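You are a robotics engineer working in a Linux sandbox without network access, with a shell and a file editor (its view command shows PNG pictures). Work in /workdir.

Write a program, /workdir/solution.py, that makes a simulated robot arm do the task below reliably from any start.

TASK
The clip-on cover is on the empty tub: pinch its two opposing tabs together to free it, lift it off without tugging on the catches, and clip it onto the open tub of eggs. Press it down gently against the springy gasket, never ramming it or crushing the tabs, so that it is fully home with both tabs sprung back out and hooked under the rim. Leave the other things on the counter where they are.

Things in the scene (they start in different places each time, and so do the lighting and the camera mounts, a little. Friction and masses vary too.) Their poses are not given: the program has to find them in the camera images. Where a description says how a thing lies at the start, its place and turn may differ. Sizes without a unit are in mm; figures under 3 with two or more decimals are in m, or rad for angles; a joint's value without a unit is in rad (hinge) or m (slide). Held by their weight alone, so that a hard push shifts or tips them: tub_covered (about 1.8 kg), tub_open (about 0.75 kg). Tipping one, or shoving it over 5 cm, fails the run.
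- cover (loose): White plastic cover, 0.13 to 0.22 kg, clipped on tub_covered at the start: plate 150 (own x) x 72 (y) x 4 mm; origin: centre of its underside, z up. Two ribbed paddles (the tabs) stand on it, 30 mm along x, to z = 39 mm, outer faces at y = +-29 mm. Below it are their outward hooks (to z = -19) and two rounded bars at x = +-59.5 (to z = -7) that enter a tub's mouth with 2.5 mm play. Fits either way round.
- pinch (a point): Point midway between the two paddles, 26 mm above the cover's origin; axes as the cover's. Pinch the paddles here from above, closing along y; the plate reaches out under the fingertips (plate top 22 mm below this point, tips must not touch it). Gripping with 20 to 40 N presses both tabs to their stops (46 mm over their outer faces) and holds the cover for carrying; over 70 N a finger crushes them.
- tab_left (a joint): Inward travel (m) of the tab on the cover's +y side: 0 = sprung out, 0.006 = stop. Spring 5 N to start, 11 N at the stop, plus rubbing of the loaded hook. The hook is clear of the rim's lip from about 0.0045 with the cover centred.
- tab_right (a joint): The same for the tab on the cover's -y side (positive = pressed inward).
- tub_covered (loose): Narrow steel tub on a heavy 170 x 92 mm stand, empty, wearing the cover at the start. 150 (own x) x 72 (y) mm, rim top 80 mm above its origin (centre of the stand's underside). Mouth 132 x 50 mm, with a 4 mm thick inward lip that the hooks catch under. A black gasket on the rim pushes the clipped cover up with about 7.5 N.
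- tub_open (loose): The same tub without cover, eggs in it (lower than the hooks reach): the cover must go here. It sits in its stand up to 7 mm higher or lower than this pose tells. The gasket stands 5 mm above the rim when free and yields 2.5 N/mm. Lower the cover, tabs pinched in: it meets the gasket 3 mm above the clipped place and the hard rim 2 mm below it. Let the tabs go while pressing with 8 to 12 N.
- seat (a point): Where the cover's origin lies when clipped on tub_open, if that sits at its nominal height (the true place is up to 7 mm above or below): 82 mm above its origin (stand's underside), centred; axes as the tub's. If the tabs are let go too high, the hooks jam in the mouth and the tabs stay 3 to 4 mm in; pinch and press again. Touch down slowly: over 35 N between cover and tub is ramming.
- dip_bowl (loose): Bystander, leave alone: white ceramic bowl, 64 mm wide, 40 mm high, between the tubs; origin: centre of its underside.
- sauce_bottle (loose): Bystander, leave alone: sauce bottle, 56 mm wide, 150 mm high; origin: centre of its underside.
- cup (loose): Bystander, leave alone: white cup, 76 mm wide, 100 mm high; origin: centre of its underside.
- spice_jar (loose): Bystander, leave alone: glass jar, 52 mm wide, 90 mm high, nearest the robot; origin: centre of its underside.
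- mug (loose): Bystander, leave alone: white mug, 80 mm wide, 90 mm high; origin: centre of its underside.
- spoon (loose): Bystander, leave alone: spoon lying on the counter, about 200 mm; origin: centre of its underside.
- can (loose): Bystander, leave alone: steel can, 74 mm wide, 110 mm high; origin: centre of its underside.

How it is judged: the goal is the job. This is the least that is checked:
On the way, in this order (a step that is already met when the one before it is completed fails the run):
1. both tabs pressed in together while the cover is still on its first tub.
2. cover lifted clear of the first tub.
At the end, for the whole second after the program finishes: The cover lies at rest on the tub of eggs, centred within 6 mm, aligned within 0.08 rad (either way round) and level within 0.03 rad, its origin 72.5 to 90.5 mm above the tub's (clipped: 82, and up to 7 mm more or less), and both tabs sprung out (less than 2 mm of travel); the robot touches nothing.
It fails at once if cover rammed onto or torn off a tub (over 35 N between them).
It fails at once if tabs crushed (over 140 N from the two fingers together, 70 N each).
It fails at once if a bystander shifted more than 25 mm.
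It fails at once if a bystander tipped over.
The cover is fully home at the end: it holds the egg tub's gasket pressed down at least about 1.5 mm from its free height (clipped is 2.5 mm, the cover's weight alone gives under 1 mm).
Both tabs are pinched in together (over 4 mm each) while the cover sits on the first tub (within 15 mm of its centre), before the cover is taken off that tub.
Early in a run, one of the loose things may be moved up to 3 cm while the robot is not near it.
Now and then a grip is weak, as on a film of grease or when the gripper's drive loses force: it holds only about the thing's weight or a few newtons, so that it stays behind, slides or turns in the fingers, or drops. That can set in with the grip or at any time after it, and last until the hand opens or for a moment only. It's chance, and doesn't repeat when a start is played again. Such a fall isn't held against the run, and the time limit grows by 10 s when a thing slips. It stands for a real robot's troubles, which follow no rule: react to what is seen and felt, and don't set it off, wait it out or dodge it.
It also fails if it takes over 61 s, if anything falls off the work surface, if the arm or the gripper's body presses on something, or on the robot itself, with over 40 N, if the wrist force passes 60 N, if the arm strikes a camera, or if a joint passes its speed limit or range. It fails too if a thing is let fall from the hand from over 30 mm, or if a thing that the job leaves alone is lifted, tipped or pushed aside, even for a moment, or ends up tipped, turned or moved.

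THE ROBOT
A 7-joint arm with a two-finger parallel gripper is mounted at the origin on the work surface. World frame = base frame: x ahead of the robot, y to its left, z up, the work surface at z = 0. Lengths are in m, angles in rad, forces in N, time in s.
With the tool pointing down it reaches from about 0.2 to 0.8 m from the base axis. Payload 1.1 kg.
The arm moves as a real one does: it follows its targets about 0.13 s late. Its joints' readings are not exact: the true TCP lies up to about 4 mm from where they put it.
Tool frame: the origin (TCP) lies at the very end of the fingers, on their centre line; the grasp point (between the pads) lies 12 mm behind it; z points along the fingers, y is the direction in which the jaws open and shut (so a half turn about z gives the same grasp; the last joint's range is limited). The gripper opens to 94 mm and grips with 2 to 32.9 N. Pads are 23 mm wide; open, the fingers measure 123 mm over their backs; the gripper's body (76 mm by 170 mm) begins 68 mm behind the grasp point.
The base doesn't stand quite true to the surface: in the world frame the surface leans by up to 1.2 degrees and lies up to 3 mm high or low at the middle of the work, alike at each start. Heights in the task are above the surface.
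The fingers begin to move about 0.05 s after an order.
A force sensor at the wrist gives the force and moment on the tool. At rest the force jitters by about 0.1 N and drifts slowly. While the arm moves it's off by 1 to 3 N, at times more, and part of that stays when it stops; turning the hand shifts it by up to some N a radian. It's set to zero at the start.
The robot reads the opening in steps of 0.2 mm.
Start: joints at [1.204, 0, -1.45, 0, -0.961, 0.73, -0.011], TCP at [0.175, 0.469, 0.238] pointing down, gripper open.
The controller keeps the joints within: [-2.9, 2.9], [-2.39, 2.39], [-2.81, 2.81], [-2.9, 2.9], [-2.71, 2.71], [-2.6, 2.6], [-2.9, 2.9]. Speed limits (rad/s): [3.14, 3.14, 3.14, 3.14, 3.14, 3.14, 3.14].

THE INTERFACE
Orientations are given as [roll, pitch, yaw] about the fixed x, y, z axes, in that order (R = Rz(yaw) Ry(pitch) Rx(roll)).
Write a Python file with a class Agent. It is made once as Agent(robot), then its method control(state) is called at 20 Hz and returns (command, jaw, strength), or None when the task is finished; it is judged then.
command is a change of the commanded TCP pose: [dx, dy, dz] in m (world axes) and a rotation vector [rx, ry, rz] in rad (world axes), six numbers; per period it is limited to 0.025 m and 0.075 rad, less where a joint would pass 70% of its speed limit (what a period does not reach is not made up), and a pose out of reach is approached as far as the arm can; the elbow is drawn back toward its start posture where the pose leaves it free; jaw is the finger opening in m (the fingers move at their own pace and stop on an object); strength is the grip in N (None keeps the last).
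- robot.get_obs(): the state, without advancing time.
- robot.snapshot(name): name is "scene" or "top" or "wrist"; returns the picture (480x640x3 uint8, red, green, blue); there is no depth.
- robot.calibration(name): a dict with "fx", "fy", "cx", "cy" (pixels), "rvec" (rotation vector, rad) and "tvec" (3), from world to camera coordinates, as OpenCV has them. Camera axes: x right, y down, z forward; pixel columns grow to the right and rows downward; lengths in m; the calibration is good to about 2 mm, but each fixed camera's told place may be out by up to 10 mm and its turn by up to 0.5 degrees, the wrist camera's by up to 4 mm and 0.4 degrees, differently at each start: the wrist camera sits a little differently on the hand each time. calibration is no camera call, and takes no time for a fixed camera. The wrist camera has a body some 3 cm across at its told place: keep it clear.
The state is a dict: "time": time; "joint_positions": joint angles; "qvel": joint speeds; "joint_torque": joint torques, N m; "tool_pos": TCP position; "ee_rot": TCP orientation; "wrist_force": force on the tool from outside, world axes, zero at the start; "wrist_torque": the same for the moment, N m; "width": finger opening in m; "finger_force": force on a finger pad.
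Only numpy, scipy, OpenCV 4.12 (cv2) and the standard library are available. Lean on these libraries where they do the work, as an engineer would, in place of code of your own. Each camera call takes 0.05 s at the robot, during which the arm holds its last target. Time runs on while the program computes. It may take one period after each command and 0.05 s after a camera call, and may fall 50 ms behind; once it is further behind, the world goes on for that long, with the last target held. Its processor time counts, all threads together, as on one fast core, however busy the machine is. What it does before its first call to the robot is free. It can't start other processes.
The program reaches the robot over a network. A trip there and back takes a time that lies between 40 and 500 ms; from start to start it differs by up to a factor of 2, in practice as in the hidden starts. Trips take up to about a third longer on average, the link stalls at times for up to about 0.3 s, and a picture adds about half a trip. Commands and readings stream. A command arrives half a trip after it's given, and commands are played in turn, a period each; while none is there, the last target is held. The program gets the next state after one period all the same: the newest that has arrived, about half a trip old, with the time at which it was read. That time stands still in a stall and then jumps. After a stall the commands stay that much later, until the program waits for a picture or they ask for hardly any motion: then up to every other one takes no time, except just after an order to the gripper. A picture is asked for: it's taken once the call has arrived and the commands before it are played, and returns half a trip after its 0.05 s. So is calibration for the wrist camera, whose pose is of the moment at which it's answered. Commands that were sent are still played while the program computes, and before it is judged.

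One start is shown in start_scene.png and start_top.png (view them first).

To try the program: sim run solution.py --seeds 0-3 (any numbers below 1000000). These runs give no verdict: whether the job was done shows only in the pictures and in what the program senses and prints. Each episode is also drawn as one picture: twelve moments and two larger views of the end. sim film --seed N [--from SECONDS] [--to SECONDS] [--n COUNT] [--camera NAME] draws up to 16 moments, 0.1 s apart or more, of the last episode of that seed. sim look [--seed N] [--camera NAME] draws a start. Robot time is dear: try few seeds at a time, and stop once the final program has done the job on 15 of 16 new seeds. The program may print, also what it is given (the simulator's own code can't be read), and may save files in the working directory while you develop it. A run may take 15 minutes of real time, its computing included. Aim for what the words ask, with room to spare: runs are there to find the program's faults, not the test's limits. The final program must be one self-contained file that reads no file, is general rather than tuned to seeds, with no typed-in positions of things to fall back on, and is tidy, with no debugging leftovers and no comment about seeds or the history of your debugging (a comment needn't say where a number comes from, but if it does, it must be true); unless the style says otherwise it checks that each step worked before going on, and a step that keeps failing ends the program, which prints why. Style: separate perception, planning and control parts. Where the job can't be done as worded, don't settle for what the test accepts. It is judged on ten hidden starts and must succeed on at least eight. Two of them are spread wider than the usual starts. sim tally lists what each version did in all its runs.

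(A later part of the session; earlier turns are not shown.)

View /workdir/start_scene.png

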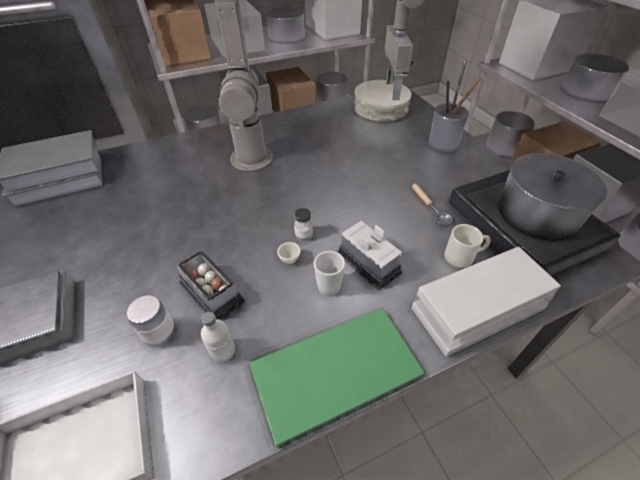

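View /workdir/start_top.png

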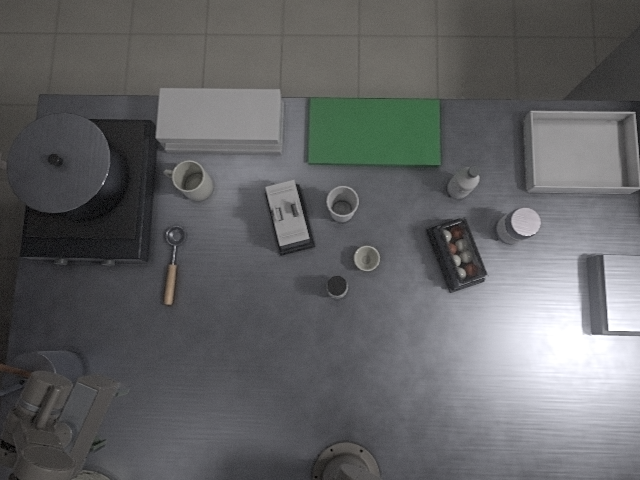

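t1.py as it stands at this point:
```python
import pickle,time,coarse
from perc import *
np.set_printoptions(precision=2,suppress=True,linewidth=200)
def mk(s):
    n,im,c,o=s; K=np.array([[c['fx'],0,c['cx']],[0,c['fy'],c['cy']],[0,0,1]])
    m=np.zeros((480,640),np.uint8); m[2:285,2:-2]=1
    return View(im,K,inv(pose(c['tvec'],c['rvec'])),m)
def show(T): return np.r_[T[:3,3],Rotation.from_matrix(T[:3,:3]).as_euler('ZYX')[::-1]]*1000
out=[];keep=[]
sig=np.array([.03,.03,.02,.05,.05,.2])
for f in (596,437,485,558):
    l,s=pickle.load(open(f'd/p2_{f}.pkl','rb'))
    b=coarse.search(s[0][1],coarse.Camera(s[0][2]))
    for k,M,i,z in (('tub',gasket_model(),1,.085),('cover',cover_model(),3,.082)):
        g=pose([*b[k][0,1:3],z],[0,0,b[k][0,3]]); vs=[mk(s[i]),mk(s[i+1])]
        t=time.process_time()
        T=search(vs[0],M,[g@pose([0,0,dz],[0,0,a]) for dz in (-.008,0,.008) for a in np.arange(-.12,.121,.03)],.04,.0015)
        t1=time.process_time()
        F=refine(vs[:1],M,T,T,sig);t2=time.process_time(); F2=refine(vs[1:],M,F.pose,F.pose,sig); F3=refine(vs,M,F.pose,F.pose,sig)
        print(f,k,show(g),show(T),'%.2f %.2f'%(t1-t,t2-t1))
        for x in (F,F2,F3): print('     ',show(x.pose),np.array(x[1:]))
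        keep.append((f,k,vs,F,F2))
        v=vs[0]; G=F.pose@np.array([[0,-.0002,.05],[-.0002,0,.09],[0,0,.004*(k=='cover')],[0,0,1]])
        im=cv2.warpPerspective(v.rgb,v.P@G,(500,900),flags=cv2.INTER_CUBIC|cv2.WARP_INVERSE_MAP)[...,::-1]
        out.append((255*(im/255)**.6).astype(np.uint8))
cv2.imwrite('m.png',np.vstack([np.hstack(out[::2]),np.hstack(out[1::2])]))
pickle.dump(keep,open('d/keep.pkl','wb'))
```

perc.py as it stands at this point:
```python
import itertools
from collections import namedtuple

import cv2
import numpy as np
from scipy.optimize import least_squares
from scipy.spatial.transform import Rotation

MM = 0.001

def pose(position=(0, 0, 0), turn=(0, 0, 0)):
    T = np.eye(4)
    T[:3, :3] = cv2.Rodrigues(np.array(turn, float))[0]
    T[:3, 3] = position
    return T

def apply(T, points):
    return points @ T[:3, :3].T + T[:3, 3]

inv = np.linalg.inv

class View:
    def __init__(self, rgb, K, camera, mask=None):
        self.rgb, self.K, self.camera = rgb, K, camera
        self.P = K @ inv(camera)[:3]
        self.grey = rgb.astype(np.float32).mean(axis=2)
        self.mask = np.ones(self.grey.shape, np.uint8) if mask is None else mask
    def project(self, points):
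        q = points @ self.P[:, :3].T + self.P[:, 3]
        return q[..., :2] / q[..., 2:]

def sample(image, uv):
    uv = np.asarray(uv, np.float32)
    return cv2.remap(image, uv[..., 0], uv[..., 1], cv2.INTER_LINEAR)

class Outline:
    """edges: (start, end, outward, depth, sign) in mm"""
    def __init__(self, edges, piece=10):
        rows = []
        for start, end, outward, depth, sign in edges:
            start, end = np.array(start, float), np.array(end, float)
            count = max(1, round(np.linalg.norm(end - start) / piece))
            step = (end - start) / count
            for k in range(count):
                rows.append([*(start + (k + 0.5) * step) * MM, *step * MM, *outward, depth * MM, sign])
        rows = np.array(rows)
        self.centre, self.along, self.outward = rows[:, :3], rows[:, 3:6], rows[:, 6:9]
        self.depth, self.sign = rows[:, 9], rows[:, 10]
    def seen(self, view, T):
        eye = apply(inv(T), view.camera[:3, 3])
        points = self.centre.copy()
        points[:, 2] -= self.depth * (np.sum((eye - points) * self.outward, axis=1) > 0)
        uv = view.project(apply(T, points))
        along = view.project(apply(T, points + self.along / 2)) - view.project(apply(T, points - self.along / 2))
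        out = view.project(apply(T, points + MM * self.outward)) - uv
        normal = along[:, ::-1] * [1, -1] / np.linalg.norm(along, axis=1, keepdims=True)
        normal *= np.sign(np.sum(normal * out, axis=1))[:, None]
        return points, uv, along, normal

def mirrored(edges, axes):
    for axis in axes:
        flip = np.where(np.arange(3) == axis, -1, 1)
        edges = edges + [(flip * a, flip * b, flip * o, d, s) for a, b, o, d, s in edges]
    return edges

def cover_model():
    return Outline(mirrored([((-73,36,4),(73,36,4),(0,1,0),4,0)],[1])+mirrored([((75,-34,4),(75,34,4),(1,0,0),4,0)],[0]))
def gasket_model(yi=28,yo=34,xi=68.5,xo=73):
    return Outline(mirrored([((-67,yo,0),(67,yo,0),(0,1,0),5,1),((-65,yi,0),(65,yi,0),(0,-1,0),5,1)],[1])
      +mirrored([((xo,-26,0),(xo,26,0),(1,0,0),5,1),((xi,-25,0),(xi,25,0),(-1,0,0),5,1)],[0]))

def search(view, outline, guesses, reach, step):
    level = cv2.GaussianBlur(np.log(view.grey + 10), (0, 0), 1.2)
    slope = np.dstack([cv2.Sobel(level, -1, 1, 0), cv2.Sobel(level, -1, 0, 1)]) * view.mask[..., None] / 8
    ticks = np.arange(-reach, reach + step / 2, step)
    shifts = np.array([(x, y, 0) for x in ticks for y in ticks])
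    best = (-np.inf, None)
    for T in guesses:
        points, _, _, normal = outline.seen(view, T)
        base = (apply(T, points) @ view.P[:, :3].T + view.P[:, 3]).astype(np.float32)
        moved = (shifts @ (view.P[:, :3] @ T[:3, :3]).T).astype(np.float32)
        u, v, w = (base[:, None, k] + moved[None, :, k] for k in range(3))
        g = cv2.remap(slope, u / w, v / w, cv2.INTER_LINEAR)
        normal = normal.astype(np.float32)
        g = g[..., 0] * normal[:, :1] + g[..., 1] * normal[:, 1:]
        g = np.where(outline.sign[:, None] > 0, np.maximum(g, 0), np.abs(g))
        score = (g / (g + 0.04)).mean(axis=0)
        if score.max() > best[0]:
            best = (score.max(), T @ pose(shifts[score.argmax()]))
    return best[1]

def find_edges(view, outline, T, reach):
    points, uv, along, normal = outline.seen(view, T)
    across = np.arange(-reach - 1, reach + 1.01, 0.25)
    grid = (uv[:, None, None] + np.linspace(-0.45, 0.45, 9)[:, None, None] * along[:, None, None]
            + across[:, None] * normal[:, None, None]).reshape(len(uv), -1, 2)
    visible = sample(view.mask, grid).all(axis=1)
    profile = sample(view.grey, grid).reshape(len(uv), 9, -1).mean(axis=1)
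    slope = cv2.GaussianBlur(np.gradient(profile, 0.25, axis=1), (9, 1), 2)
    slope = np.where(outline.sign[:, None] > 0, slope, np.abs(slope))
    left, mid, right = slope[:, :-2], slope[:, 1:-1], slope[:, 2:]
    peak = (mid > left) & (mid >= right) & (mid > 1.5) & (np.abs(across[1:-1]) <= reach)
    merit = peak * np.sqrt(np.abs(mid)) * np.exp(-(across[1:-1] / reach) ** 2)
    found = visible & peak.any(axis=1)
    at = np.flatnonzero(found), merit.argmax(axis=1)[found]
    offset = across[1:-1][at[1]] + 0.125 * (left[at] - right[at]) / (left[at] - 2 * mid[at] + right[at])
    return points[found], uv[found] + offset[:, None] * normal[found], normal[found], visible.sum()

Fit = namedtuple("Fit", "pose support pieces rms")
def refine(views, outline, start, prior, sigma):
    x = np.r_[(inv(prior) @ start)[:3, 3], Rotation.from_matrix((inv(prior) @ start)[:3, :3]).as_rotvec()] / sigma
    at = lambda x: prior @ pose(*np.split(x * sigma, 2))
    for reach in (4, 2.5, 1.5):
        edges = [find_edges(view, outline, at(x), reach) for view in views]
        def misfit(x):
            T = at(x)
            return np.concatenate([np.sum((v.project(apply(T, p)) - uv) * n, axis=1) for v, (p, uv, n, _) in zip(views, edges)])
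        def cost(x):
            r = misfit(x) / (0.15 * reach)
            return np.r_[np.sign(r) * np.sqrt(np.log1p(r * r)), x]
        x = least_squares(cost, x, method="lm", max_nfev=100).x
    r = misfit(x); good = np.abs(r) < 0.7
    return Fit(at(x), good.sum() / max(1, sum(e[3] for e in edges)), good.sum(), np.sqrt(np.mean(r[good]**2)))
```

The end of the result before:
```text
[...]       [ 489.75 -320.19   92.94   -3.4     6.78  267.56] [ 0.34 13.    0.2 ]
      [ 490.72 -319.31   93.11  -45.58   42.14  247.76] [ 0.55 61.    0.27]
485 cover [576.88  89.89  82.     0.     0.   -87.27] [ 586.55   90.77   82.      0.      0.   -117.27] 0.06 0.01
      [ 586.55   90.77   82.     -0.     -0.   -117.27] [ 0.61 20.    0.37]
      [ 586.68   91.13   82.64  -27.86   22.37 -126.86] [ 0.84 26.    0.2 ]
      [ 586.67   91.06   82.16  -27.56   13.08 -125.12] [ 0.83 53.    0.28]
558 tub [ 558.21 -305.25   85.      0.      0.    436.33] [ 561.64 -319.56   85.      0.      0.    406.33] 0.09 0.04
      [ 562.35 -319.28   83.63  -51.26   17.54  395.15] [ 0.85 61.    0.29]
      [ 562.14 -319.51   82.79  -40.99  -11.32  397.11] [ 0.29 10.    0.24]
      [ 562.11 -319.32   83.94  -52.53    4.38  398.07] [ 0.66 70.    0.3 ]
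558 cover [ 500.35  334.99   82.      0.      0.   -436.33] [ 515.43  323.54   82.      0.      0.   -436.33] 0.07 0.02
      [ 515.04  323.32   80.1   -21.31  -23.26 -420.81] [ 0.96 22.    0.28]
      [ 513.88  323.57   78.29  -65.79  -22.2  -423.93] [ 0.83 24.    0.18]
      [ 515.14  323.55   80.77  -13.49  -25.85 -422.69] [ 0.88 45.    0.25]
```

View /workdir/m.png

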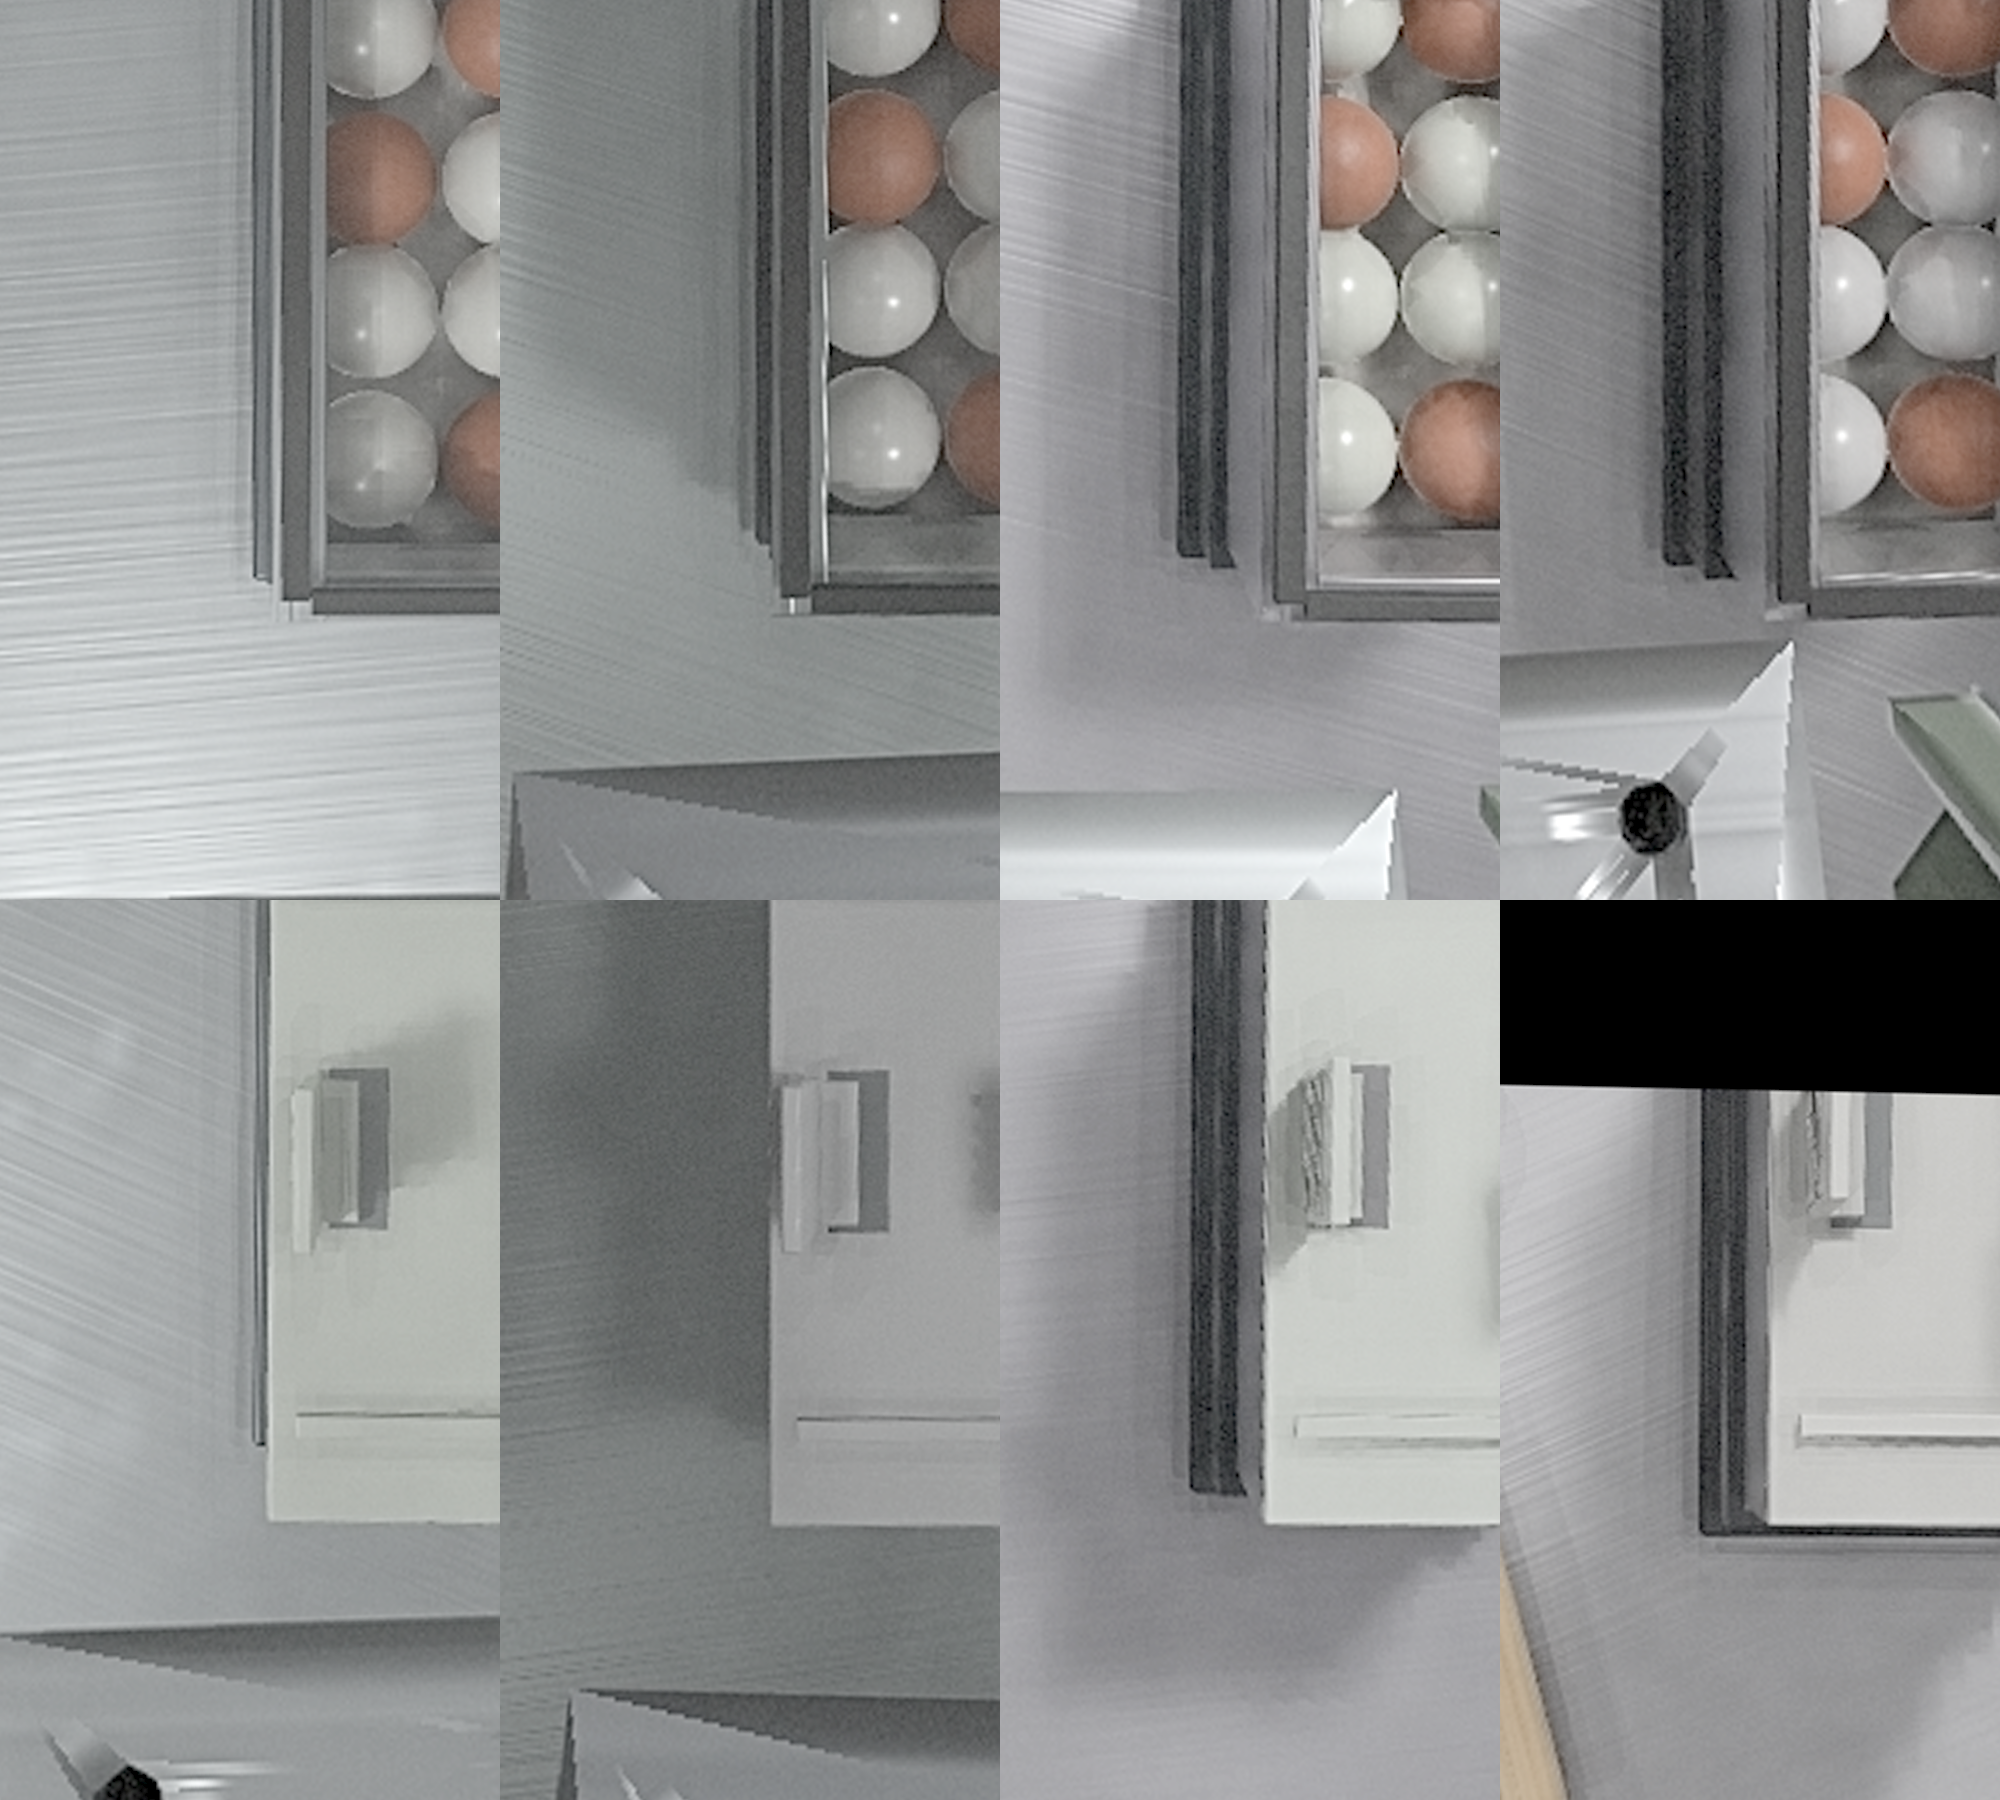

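```bash
cd /workdir; sed -i 's/method="lm", max_nfev=100/max_nfev=15/; s/yi=28,yo=34,xi=68.5,xo=73/yi=27.5,yo=33.5,xi=68,xo=73/' perc.py; OMP_NUM_THREADS=1 python3 t1.py
cat > t2.py <<'E'
import pickle
from perc import *
np.set_printoptions(precision=2,suppress=True,linewidth=200)
keep=pickle.load(open('d/keep.pkl','rb'))
for f,k,vs,F,F2 in keep:
  if k!='tub': continue
  for v,T in zip(vs,(F.pose,F2.pose)):
    p,uv,n,_=find_edges(v,gasket_model(),T,2)
    r=np.sum((uv-v.project(apply(T,p)))*n,1); key=[tuple(np.round(np.where(np.abs(q[0])>.0675,[q[0],0],[0,q[1]])*1000,1).tolist()) for q in p]
    print(f,{kk:round(float(np.median(r[[x==kk for x in key]])),2) for kk in sorted(set(key))})
E
python3 t2.py
```

```text
596 tub [596.52 170.99  85.     0.     0.   -87.27] [626.87 150.77  93.     0.     0.   -87.27] 0.09 0.01
      [626.87 150.77  93.     0.     0.   -87.27] [ 0.3  18.    0.55]
      [625.75 151.29  96.62  33.9   -6.09 -84.02] [ 0.73 35.    0.19]
      [626.04 151.38  95.48 -38.02 -15.25 -82.64] [ 0.67 72.    0.37]
596 cover [ 592.68 -189.87   82.      0.      0.    436.33] [ 595.52 -202.8    90.      0.      0.    406.33] 0.05 0.01
      [ 595.52 -202.8    90.      0.      0.    406.33] [ 0.4  16.    0.44]
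      [ 595.52 -202.8    90.      0.      0.    406.33] [ 0.48 10.    0.41]
      [ 595.52 -202.8    90.      0.      0.    406.33] [ 0.43 26.    0.43]
437 tub [437.22 300.4   85.     0.     0.   349.07] [439.4  285.84  93.     0.     0.   319.07] 0.09 0.01
      [439.4  285.84  93.     0.     0.   319.07] [ 0.47 34.    0.42]
      [439.4  285.84  93.     0.     0.   319.07] [0.15 5.   0.48]
      [439.4  285.84  93.     0.     0.   319.07] [ 0.37 39.    0.43]
437 cover [ 427.32 -145.84   82.      0.      0.   -174.53] [ 434.26 -143.32   90.      0.      0.   -144.53] 0.06 0.01
      [ 434.26 -143.32   90.      0.      0.   -144.53] [ 0.7  31.    0.33]
      [ 434.26 -143.32   90.      0.      0.   -144.53] [ 0.48 11.    0.4 ]
      [ 434.26 -143.32   90.      0.      0.   -144.53] [ 0.63 42.    0.35]
485 tub [ 485.65 -318.31   85.      0.      0.    261.8 ] [ 492.96 -320.49   77.      0.      0.    261.8 ] 0.10 0.01
      [ 492.96 -320.49   77.      0.      0.    261.8 ] [ 0.49 35.    0.39]
      [ 492.96 -320.49   77.      0.      0.    261.8 ] [ 0.38 16.    0.45]
      [ 492.96 -320.49   77.      0.      0.    261.8 ] [ 0.45 51.    0.41]
485 cover [576.88  89.89  82.     0.     0.   -87.27] [ 586.55   90.77   82.      0.      0.   -117.27] 0.07 0.01
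      [ 586.55   90.77   82.      0.      0.   -117.27] [ 0.61 20.    0.37]
      [ 586.55   90.77   82.      0.      0.   -117.27] [ 0.65 20.    0.38]
      [ 586.55   90.77   82.      0.      0.   -117.27] [ 0.62 40.    0.38]
558 tub [ 558.21 -305.25   85.      0.      0.    436.33] [ 563.21 -315.62   93.      0.      0.    406.33] 0.09 0.01
      [ 563.21 -315.62   93.      0.      0.    406.33] [ 0.57 41.    0.35]
      [ 563.21 -315.62   93.      0.      0.    406.33] [0.12 4.   0.29]
      [ 563.21 -315.62   93.      0.      0.    406.33] [ 0.43 45.    0.35]
558 cover [ 500.35  334.99   82.      0.      0.   -436.33] [ 515.43  323.54   82.      0.      0.   -436.33] 0.07 0.01
      [ 515.43  323.54   82.      0.      0.   -436.33] [ 0.7  16.    0.38]
      [ 515.43  323.54   82.      0.      0.   -436.33] [ 0.64 18.    0.51]
      [ 515.43  323.54   82.      0.      0.   -436.33] [ 0.67 34.    0.46]
596 {(-73.0, 0.0): 0.49, (-68.0, 0.0): -1.42, (0.0, -33.5): 0.84, (0.0, -27.5): -1.26, (0.0, 27.5): -0.77, (0.0, 33.5): 0.68}
596 {(0.0, -33.5): -0.03, (0.0, -27.5): -1.04, (0.0, 27.5): -0.14, (0.0, 33.5): -0.12, (68.0, 0.0): -0.52, (73.0, 0.0): -0.14}
437 {(-73.0, 0.0): 0.05, (-68.0, 0.0): -0.82, (0.0, -33.5): 0.56, (0.0, -27.5): -0.58, (0.0, 27.5): -1.18, (0.0, 33.5): 0.79, (68.0, 0.0): 0.81, (73.0, 0.0): -1.33}
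437 {(0.0, -33.5): -0.84, (0.0, -27.5): 1.02, (0.0, 33.5): 1.87, (68.0, 0.0): 1.22, (73.0, 0.0): -1.32}
485 {(-73.0, 0.0): 0.66, (0.0, -33.5): -0.46, (0.0, -27.5): 1.33, (0.0, 27.5): 0.91, (0.0, 33.5): -0.66, (68.0, 0.0): -0.0, (73.0, 0.0): 0.31}
485 {(0.0, -33.5): 0.94, (0.0, -27.5): -0.18, (0.0, 27.5): 0.82, (0.0, 33.5): -0.89, (68.0, 0.0): 0.17, (73.0, 0.0): -1.64}
558 {(-73.0, 0.0): -0.22, (-68.0, 0.0): 0.22, (0.0, -33.5): -0.63, (0.0, -27.5): -0.5, (0.0, 27.5): -0.57, (0.0, 33.5): -0.36, (68.0, 0.0): -0.39, (73.0, 0.0): -1.17}
558 {(0.0, 27.5): -0.88, (0.0, 33.5): 0.45, (68.0, 0.0): -0.2, (73.0, 0.0): -1.4}
```

```bash
cd /workdir; python3 - <<'E'
s=open('perc.py').read()
s=s[:s.index('def refine')]+'''def difference(A, B):
    D = inv(A) @ B
    return np.r_[D[:3, 3], cv2.Rodrigues(D[:3, :3])[0].ravel()]
def refine(views, outline, T, prior, sigma):
    nudge = lambda x: T @ pose(x[:3] * MM, x[3:] * 0.01)
    for reach in (4, 2.5, 1.5):
        edges = [find_edges(view, outline, T, reach) for view in views]
        def misfit(T):
            return np.concatenate([np.sum((v.project(apply(T, p)) - uv) * n, axis=1) for v, (p, uv, n, _) in zip(views, edges)])
        def cost(x):
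            r = misfit(nudge(x)) / (0.15 * reach)
            return np.r_[np.sign(r) * np.sqrt(np.log1p(r * r)), difference(prior, nudge(x)) / sigma]
        T = nudge(least_squares(cost, np.zeros(6), max_nfev=20, ftol=1e-4).x)
    r = misfit(T); good = np.abs(r) < 0.7
    return Fit(T, good.sum() / max(1, sum(e[3] for e in edges)), good.sum(), np.sqrt(np.mean(r[good]**2)))
'''
open('perc.py','w').write(s)
E
OMP_NUM_THREADS=1 python3 t1.py; python3 t2.py
```

```text
596 tub [596.52 170.99  85.     0.     0.   -87.27] [626.87 150.77  93.     0.     0.   -87.27] 0.10 0.03
      [627.71 151.    97.65 -13.91   1.29 -85.2 ] [ 0.91 53.    0.25]
      [626.39 150.86 101.21  99.28  -4.73 -83.95] [ 0.81 39.    0.18]
      [626.8  150.99  98.79  39.77 -19.44 -84.16] [ 0.78 83.    0.3 ]
596 cover [ 592.68 -189.87   82.      0.      0.    436.33] [ 595.52 -202.8    90.      0.      0.    406.33] 0.07 0.02
      [ 595.27 -202.4    87.68    0.39    5.63  399.74] [ 0.98 41.    0.15]
      [ 595.99 -202.1    87.67    8.98   -0.95  402.71] [ 0.95 20.    0.16]
      [ 595.95 -202.03   89.21   64.65    3.42  400.07] [ 0.85 55.    0.2 ]
437 tub [437.22 300.4   85.     0.     0.   349.07] [439.4  285.84  93.     0.     0.   319.07] 0.12 0.02
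      [438.16 285.73  95.3  -32.04 -48.96 319.86] [ 0.71 51.    0.24]
      [438.58 286.86  94.68 -20.18   3.12 311.93] [ 0.97 33.    0.24]
      [438.71 286.22  92.92   8.92  -4.9  312.69] [ 0.64 68.    0.28]
437 cover [ 427.32 -145.84   82.      0.      0.   -174.53] [ 434.26 -143.32   90.      0.      0.   -144.53] 0.07 0.01
      [ 433.87 -143.14   88.09  -11.51    9.78 -142.71] [ 0.95 42.    0.08]
      [ 434.34 -142.34   88.16    5.54    7.59 -141.  ] [ 0.96 22.    0.13]
      [ 434.15 -143.16   88.    -12.93   24.32 -141.98] [ 0.82 55.    0.17]
485 tub [ 485.65 -318.31   85.      0.      0.    261.8 ] [ 492.96 -320.49   77.      0.      0.    261.8 ] 0.09 0.02
      [ 492.86 -320.63   78.03   59.8    -3.03  255.87] [ 0.81 58.    0.23]
      [ 491.86 -319.95   81.24   49.76   -5.5   260.35] [ 0.52 22.    0.2 ]
      [ 492.92 -320.63   77.82   55.32   -3.07  256.31] [ 0.68 77.    0.29]
485 cover [576.88  89.89  82.     0.     0.   -87.27] [ 586.55   90.77   82.      0.      0.   -117.27] 0.06 0.01
      [ 587.19   91.53   84.96    1.43  -18.27 -119.4 ] [ 0.94 31.    0.2 ]
      [ 586.97   91.73   85.3    -0.61   -8.19 -121.61] [ 0.9  28.    0.09]
      [ 587.1    91.48   84.45  -12.82  -10.55 -121.47] [ 0.95 61.    0.17]
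558 tub [ 558.21 -305.25   85.      0.      0.    436.33] [ 563.21 -315.62   93.      0.      0.    406.33] 0.08 0.03
      [ 562.9  -316.18   91.28  -41.35   -1.64  400.58] [ 0.76 55.    0.31]
      [ 561.04 -313.09   98.33   11.96    5.9   389.44] [ 0.44 14.    0.21]
      [ 562.54 -316.2    91.72  -37.74  -18.67  406.93] [ 0.59 61.    0.28]
558 cover [ 500.35  334.99   82.      0.      0.   -436.33] [ 515.43  323.54   82.      0.      0.   -436.33] 0.08 0.02
      [ 515.02  323.28   80.04  -17.18  -19.72 -422.06] [ 0.96 22.    0.27]
      [ 514.57  324.1    81.71    6.03  -21.3  -424.19] [ 0.9  26.    0.13]
      [ 515.34  323.86   82.05   24.3    14.45 -429.33] [ 0.73 37.    0.26]
596 {(-73.0, 0.0): -0.04, (-68.0, 0.0): -1.02, (0.0, -33.5): -0.1, (0.0, -27.5): -0.37, (0.0, 27.5): -0.21, (0.0, 33.5): -0.1}
596 {(0.0, -33.5): 0.28, (0.0, -27.5): 0.15, (0.0, 27.5): -0.63, (0.0, 33.5): -0.35, (68.0, 0.0): 1.73, (73.0, 0.0): 0.03}
437 {(-73.0, 0.0): -0.77, (-68.0, 0.0): 0.06, (0.0, -33.5): 0.08, (0.0, -27.5): -0.03, (0.0, 27.5): -0.97, (0.0, 33.5): 0.3, (68.0, 0.0): -0.0, (73.0, 0.0): -0.26}
437 {(0.0, -33.5): 0.04, (0.0, -27.5): 0.37, (0.0, 27.5): -0.77, (0.0, 33.5): -0.22, (68.0, 0.0): -0.09, (73.0, 0.0): -0.06}
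485 {(-73.0, 0.0): 0.15, (-68.0, 0.0): -1.8, (0.0, -33.5): 0.02, (0.0, -27.5): 0.65, (0.0, 27.5): -0.06, (0.0, 33.5): -0.11, (68.0, 0.0): 0.2, (73.0, 0.0): 0.2}
485 {(0.0, -33.5): 0.04, (0.0, -27.5): -0.09, (0.0, 27.5): 0.01, (0.0, 33.5): -0.0, (68.0, 0.0): -0.09, (73.0, 0.0): -0.16}
558 {(-73.0, 0.0): -0.02, (-68.0, 0.0): -0.16, (0.0, -33.5): -1.02, (0.0, -27.5): -0.04, (0.0, 27.5): -0.08, (0.0, 33.5): -0.56, (68.0, 0.0): -0.87, (73.0, 0.0): 0.07}
558 {(0.0, -27.5): 0.36, (0.0, 27.5): 0.11, (0.0, 33.5): 0.17, (68.0, 0.0): 0.03, (73.0, 0.0): 0.09}
```

```bash
cd /workdir; cat > t3.py <<'E'
import pickle
from perc import *
keep=pickle.load(open('d/keep.pkl','rb'))
rows=[]
for f,k,vs,F,F2 in keep:
  if k!='tub': continue
  T=F.pose.copy(); T[:3,:3]=Rotation.from_euler('z',np.arctan2(T[1,0],T[0,0])).as_matrix()
  T=refine(vs,gasket_model(28,34,68.5,73),T,T,np.array([.03,.03,.02,.003,.003,.2])).pose; print(T[:3,3])
  for v in vs:
    panels=[]
    for ax,s in ((1,1),(1,-1),(0,1),(0,-1)):
      a=np.arange(-10,10,.05)+(31 if ax else 70.5); b=np.linspace(0,55,200) if ax else np.linspace(-34,34,200)
      P=np.zeros((200,400,3)); P[...,ax]=s*a*MM; P[...,1-ax]=b[:,None]*MM
      im=sample(v.grey,v.project(apply(T,P))); pr=im[30:170].mean(0)
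      im=cv2.cvtColor((255*(im/255)**.6).astype(np.uint8),cv2.COLOR_GRAY2BGR)
      cv2.polylines(im,[np.c_[np.arange(400),199-pr].astype(np.int32)],0,(0,255,0))
      for t in range(0,400,20): cv2.line(im,(t,0),(t,20 if t==200 else 8),(0,0,255))
      im[:,-2:]=255; panels.append(im)
    rows.append(np.hstack(panels))
cv2.imwrite('m.png',np.vstack(rows))
E
python3 t3.py
```

View /workdir/m.png

```text
[0.62714209 0.15080109 0.0956037 ]
[0.43880424 0.28570445 0.09199717]
[ 0.49278017 -0.32155599  0.07672554]
[ 0.56291788 -0.31711076  0.08974341]
```

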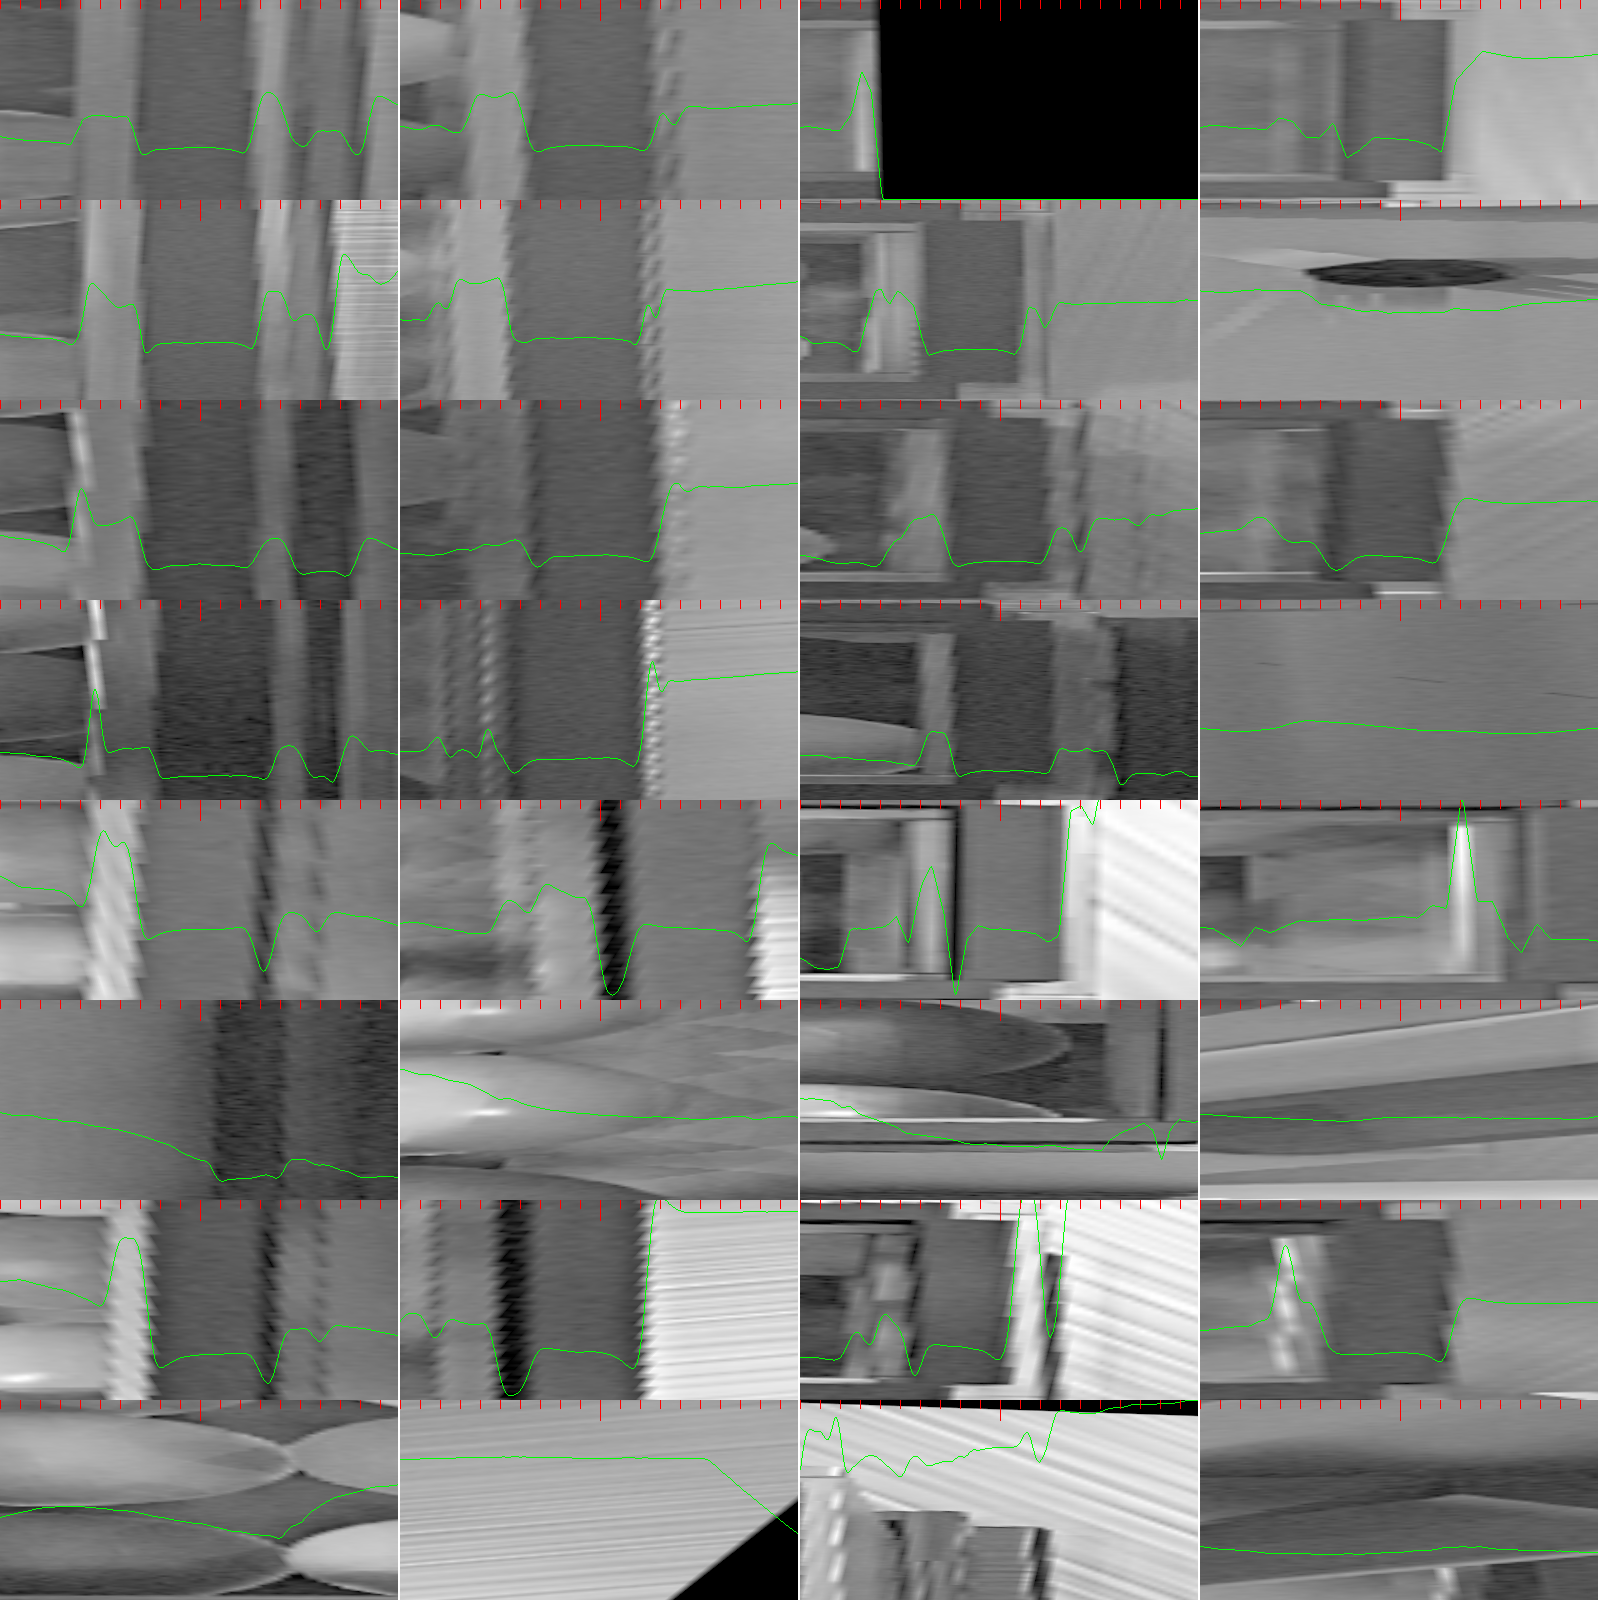

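```bash
cd /workdir; cat > t4.py <<'E'
import pickle
from perc import *
np.set_printoptions(precision=2,suppress=True,linewidth=200)
def pads(w,a=10.5,b=1.8):
    h=w/2
    return Outline(mirrored([((-a,h+1,0),(-a,h+8,0),(-1,0,0),0,0),
      ((a,h,-2),(a,h,-30),(0,-1,0),0,0),
      ((-a+b,h,-1),(-a+b,h,-13),(0,-1,0),0,0),
      ((2,h+4.6,0),(a-b-.5,h+.3,0),(0,-1,0),0,0)],[1]),3.5)
rows=[]
for f in (596,437,485,558):
    l,s=pickle.load(open(f'd/p2_{f}.pkl','rb'))
    vs=[]
    for n,im,c,o in s[1:]:
        K=np.array([[c['fx'],0,c['cx']],[0,c['fy'],c['cy']],[0,0,1]])
        tool=pose(o['tool_pos'],Rotation.from_euler('xyz',o['ee_rot']).as_rotvec())
        v=View(im,K,inv(tool)@inv(pose(c['tvec'],c['rvec']))); M=pads(o['width']*1000)
        T=search(v,M,[pose([0,0,z]) for z in np.arange(-.004,.0041,.002)],.006,.0004)
        F=refine([v],M,T,np.eye(4),np.array([.003,.003,.003,1e-4,1e-4,.004])); print(f,T[:3,3]*1000,difference(np.eye(4),F.pose)*1000,np.array(F[1:]))
    im=cv2.resize((255*(im[280:430,80:560,::-1]/255)**.6).astype(np.uint8),None,fx=3,fy=3,interpolation=cv2.INTER_CUBIC)
    for u in M.seen(v,F.pose)[1]: cv2.circle(im,tuple(np.round((u-[80,280])*3+1).astype(int)),2,(0,0,255),-1)
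    rows.append(im)
cv2.imwrite('m.png',np.vstack(rows))
E
python3 t4.py
```

View /workdir/m.png

```text
596 [2.  2.8 0. ] [ 1.97  3.22 -0.16 -0.    0.   -4.24] [ 0.77 23.    0.26]
596 [2.  2.8 0. ] [ 1.99  3.24 -0.21 -0.    0.   -4.93] [ 0.77 23.    0.24]
596 [ 1.6  2.8 -2. ] [ 1.93  3.11 -0.14 -0.    0.   -3.85] [ 0.77 23.    0.27]
596 [ 1.6  2.8 -2. ] [ 1.95  3.12 -0.13 -0.    0.   -4.04] [ 0.8  24.    0.29]
437 [ 2.   1.6 -2. ] [ 2.17  1.55 -2.28  0.   -0.    1.46] [ 0.77 23.    0.19]
437 [ 2.   1.6 -2. ] [ 2.21  1.54 -2.24  0.   -0.    1.33] [ 0.77 23.    0.18]
437 [3.2 1.2 0. ] [ 2.88  1.26 -1.02 -0.    0.   -0.37] [ 0.77 23.    0.23]
437 [3.2 1.2 0. ] [ 2.88  1.28 -1.04 -0.    0.   -0.61] [ 0.77 23.    0.23]
485 [1.6 3.2 0. ] [ 1.71  3.4  -0.34 -0.   -0.   -2.05] [ 0.87 26.    0.19]
485 [2.  3.2 0. ] [ 1.71  3.43 -0.37 -0.   -0.   -2.13] [ 0.9 27.   0.2]
485 [1.6 3.6 0. ] [ 1.74  3.41 -0.28 -0.   -0.   -1.15] [ 0.87 26.    0.17]
485 [2.  3.2 0. ] [ 1.71  3.4  -0.32  0.    0.   -1.6 ] [ 0.87 26.    0.17]
558 [-2.4  2.4  0. ] [-2.14  2.43  0.76 -0.01  0.    0.41] [ 0.83 25.    0.29]
558 [-2.4  2.4  0. ] [-2.22  2.41  0.72 -0.01 -0.   -0.94] [ 0.7  21.    0.22]
558 [-1.2  2.   2. ] [-1.51  2.2   1.76 -0.    0.   -3.98] [ 0.73 22.    0.3 ]
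558 [-1.2  2.   2. ] [-1.07  2.26  2.35  0.   -0.   -0.65] [ 0.77 23.    0.28]
```

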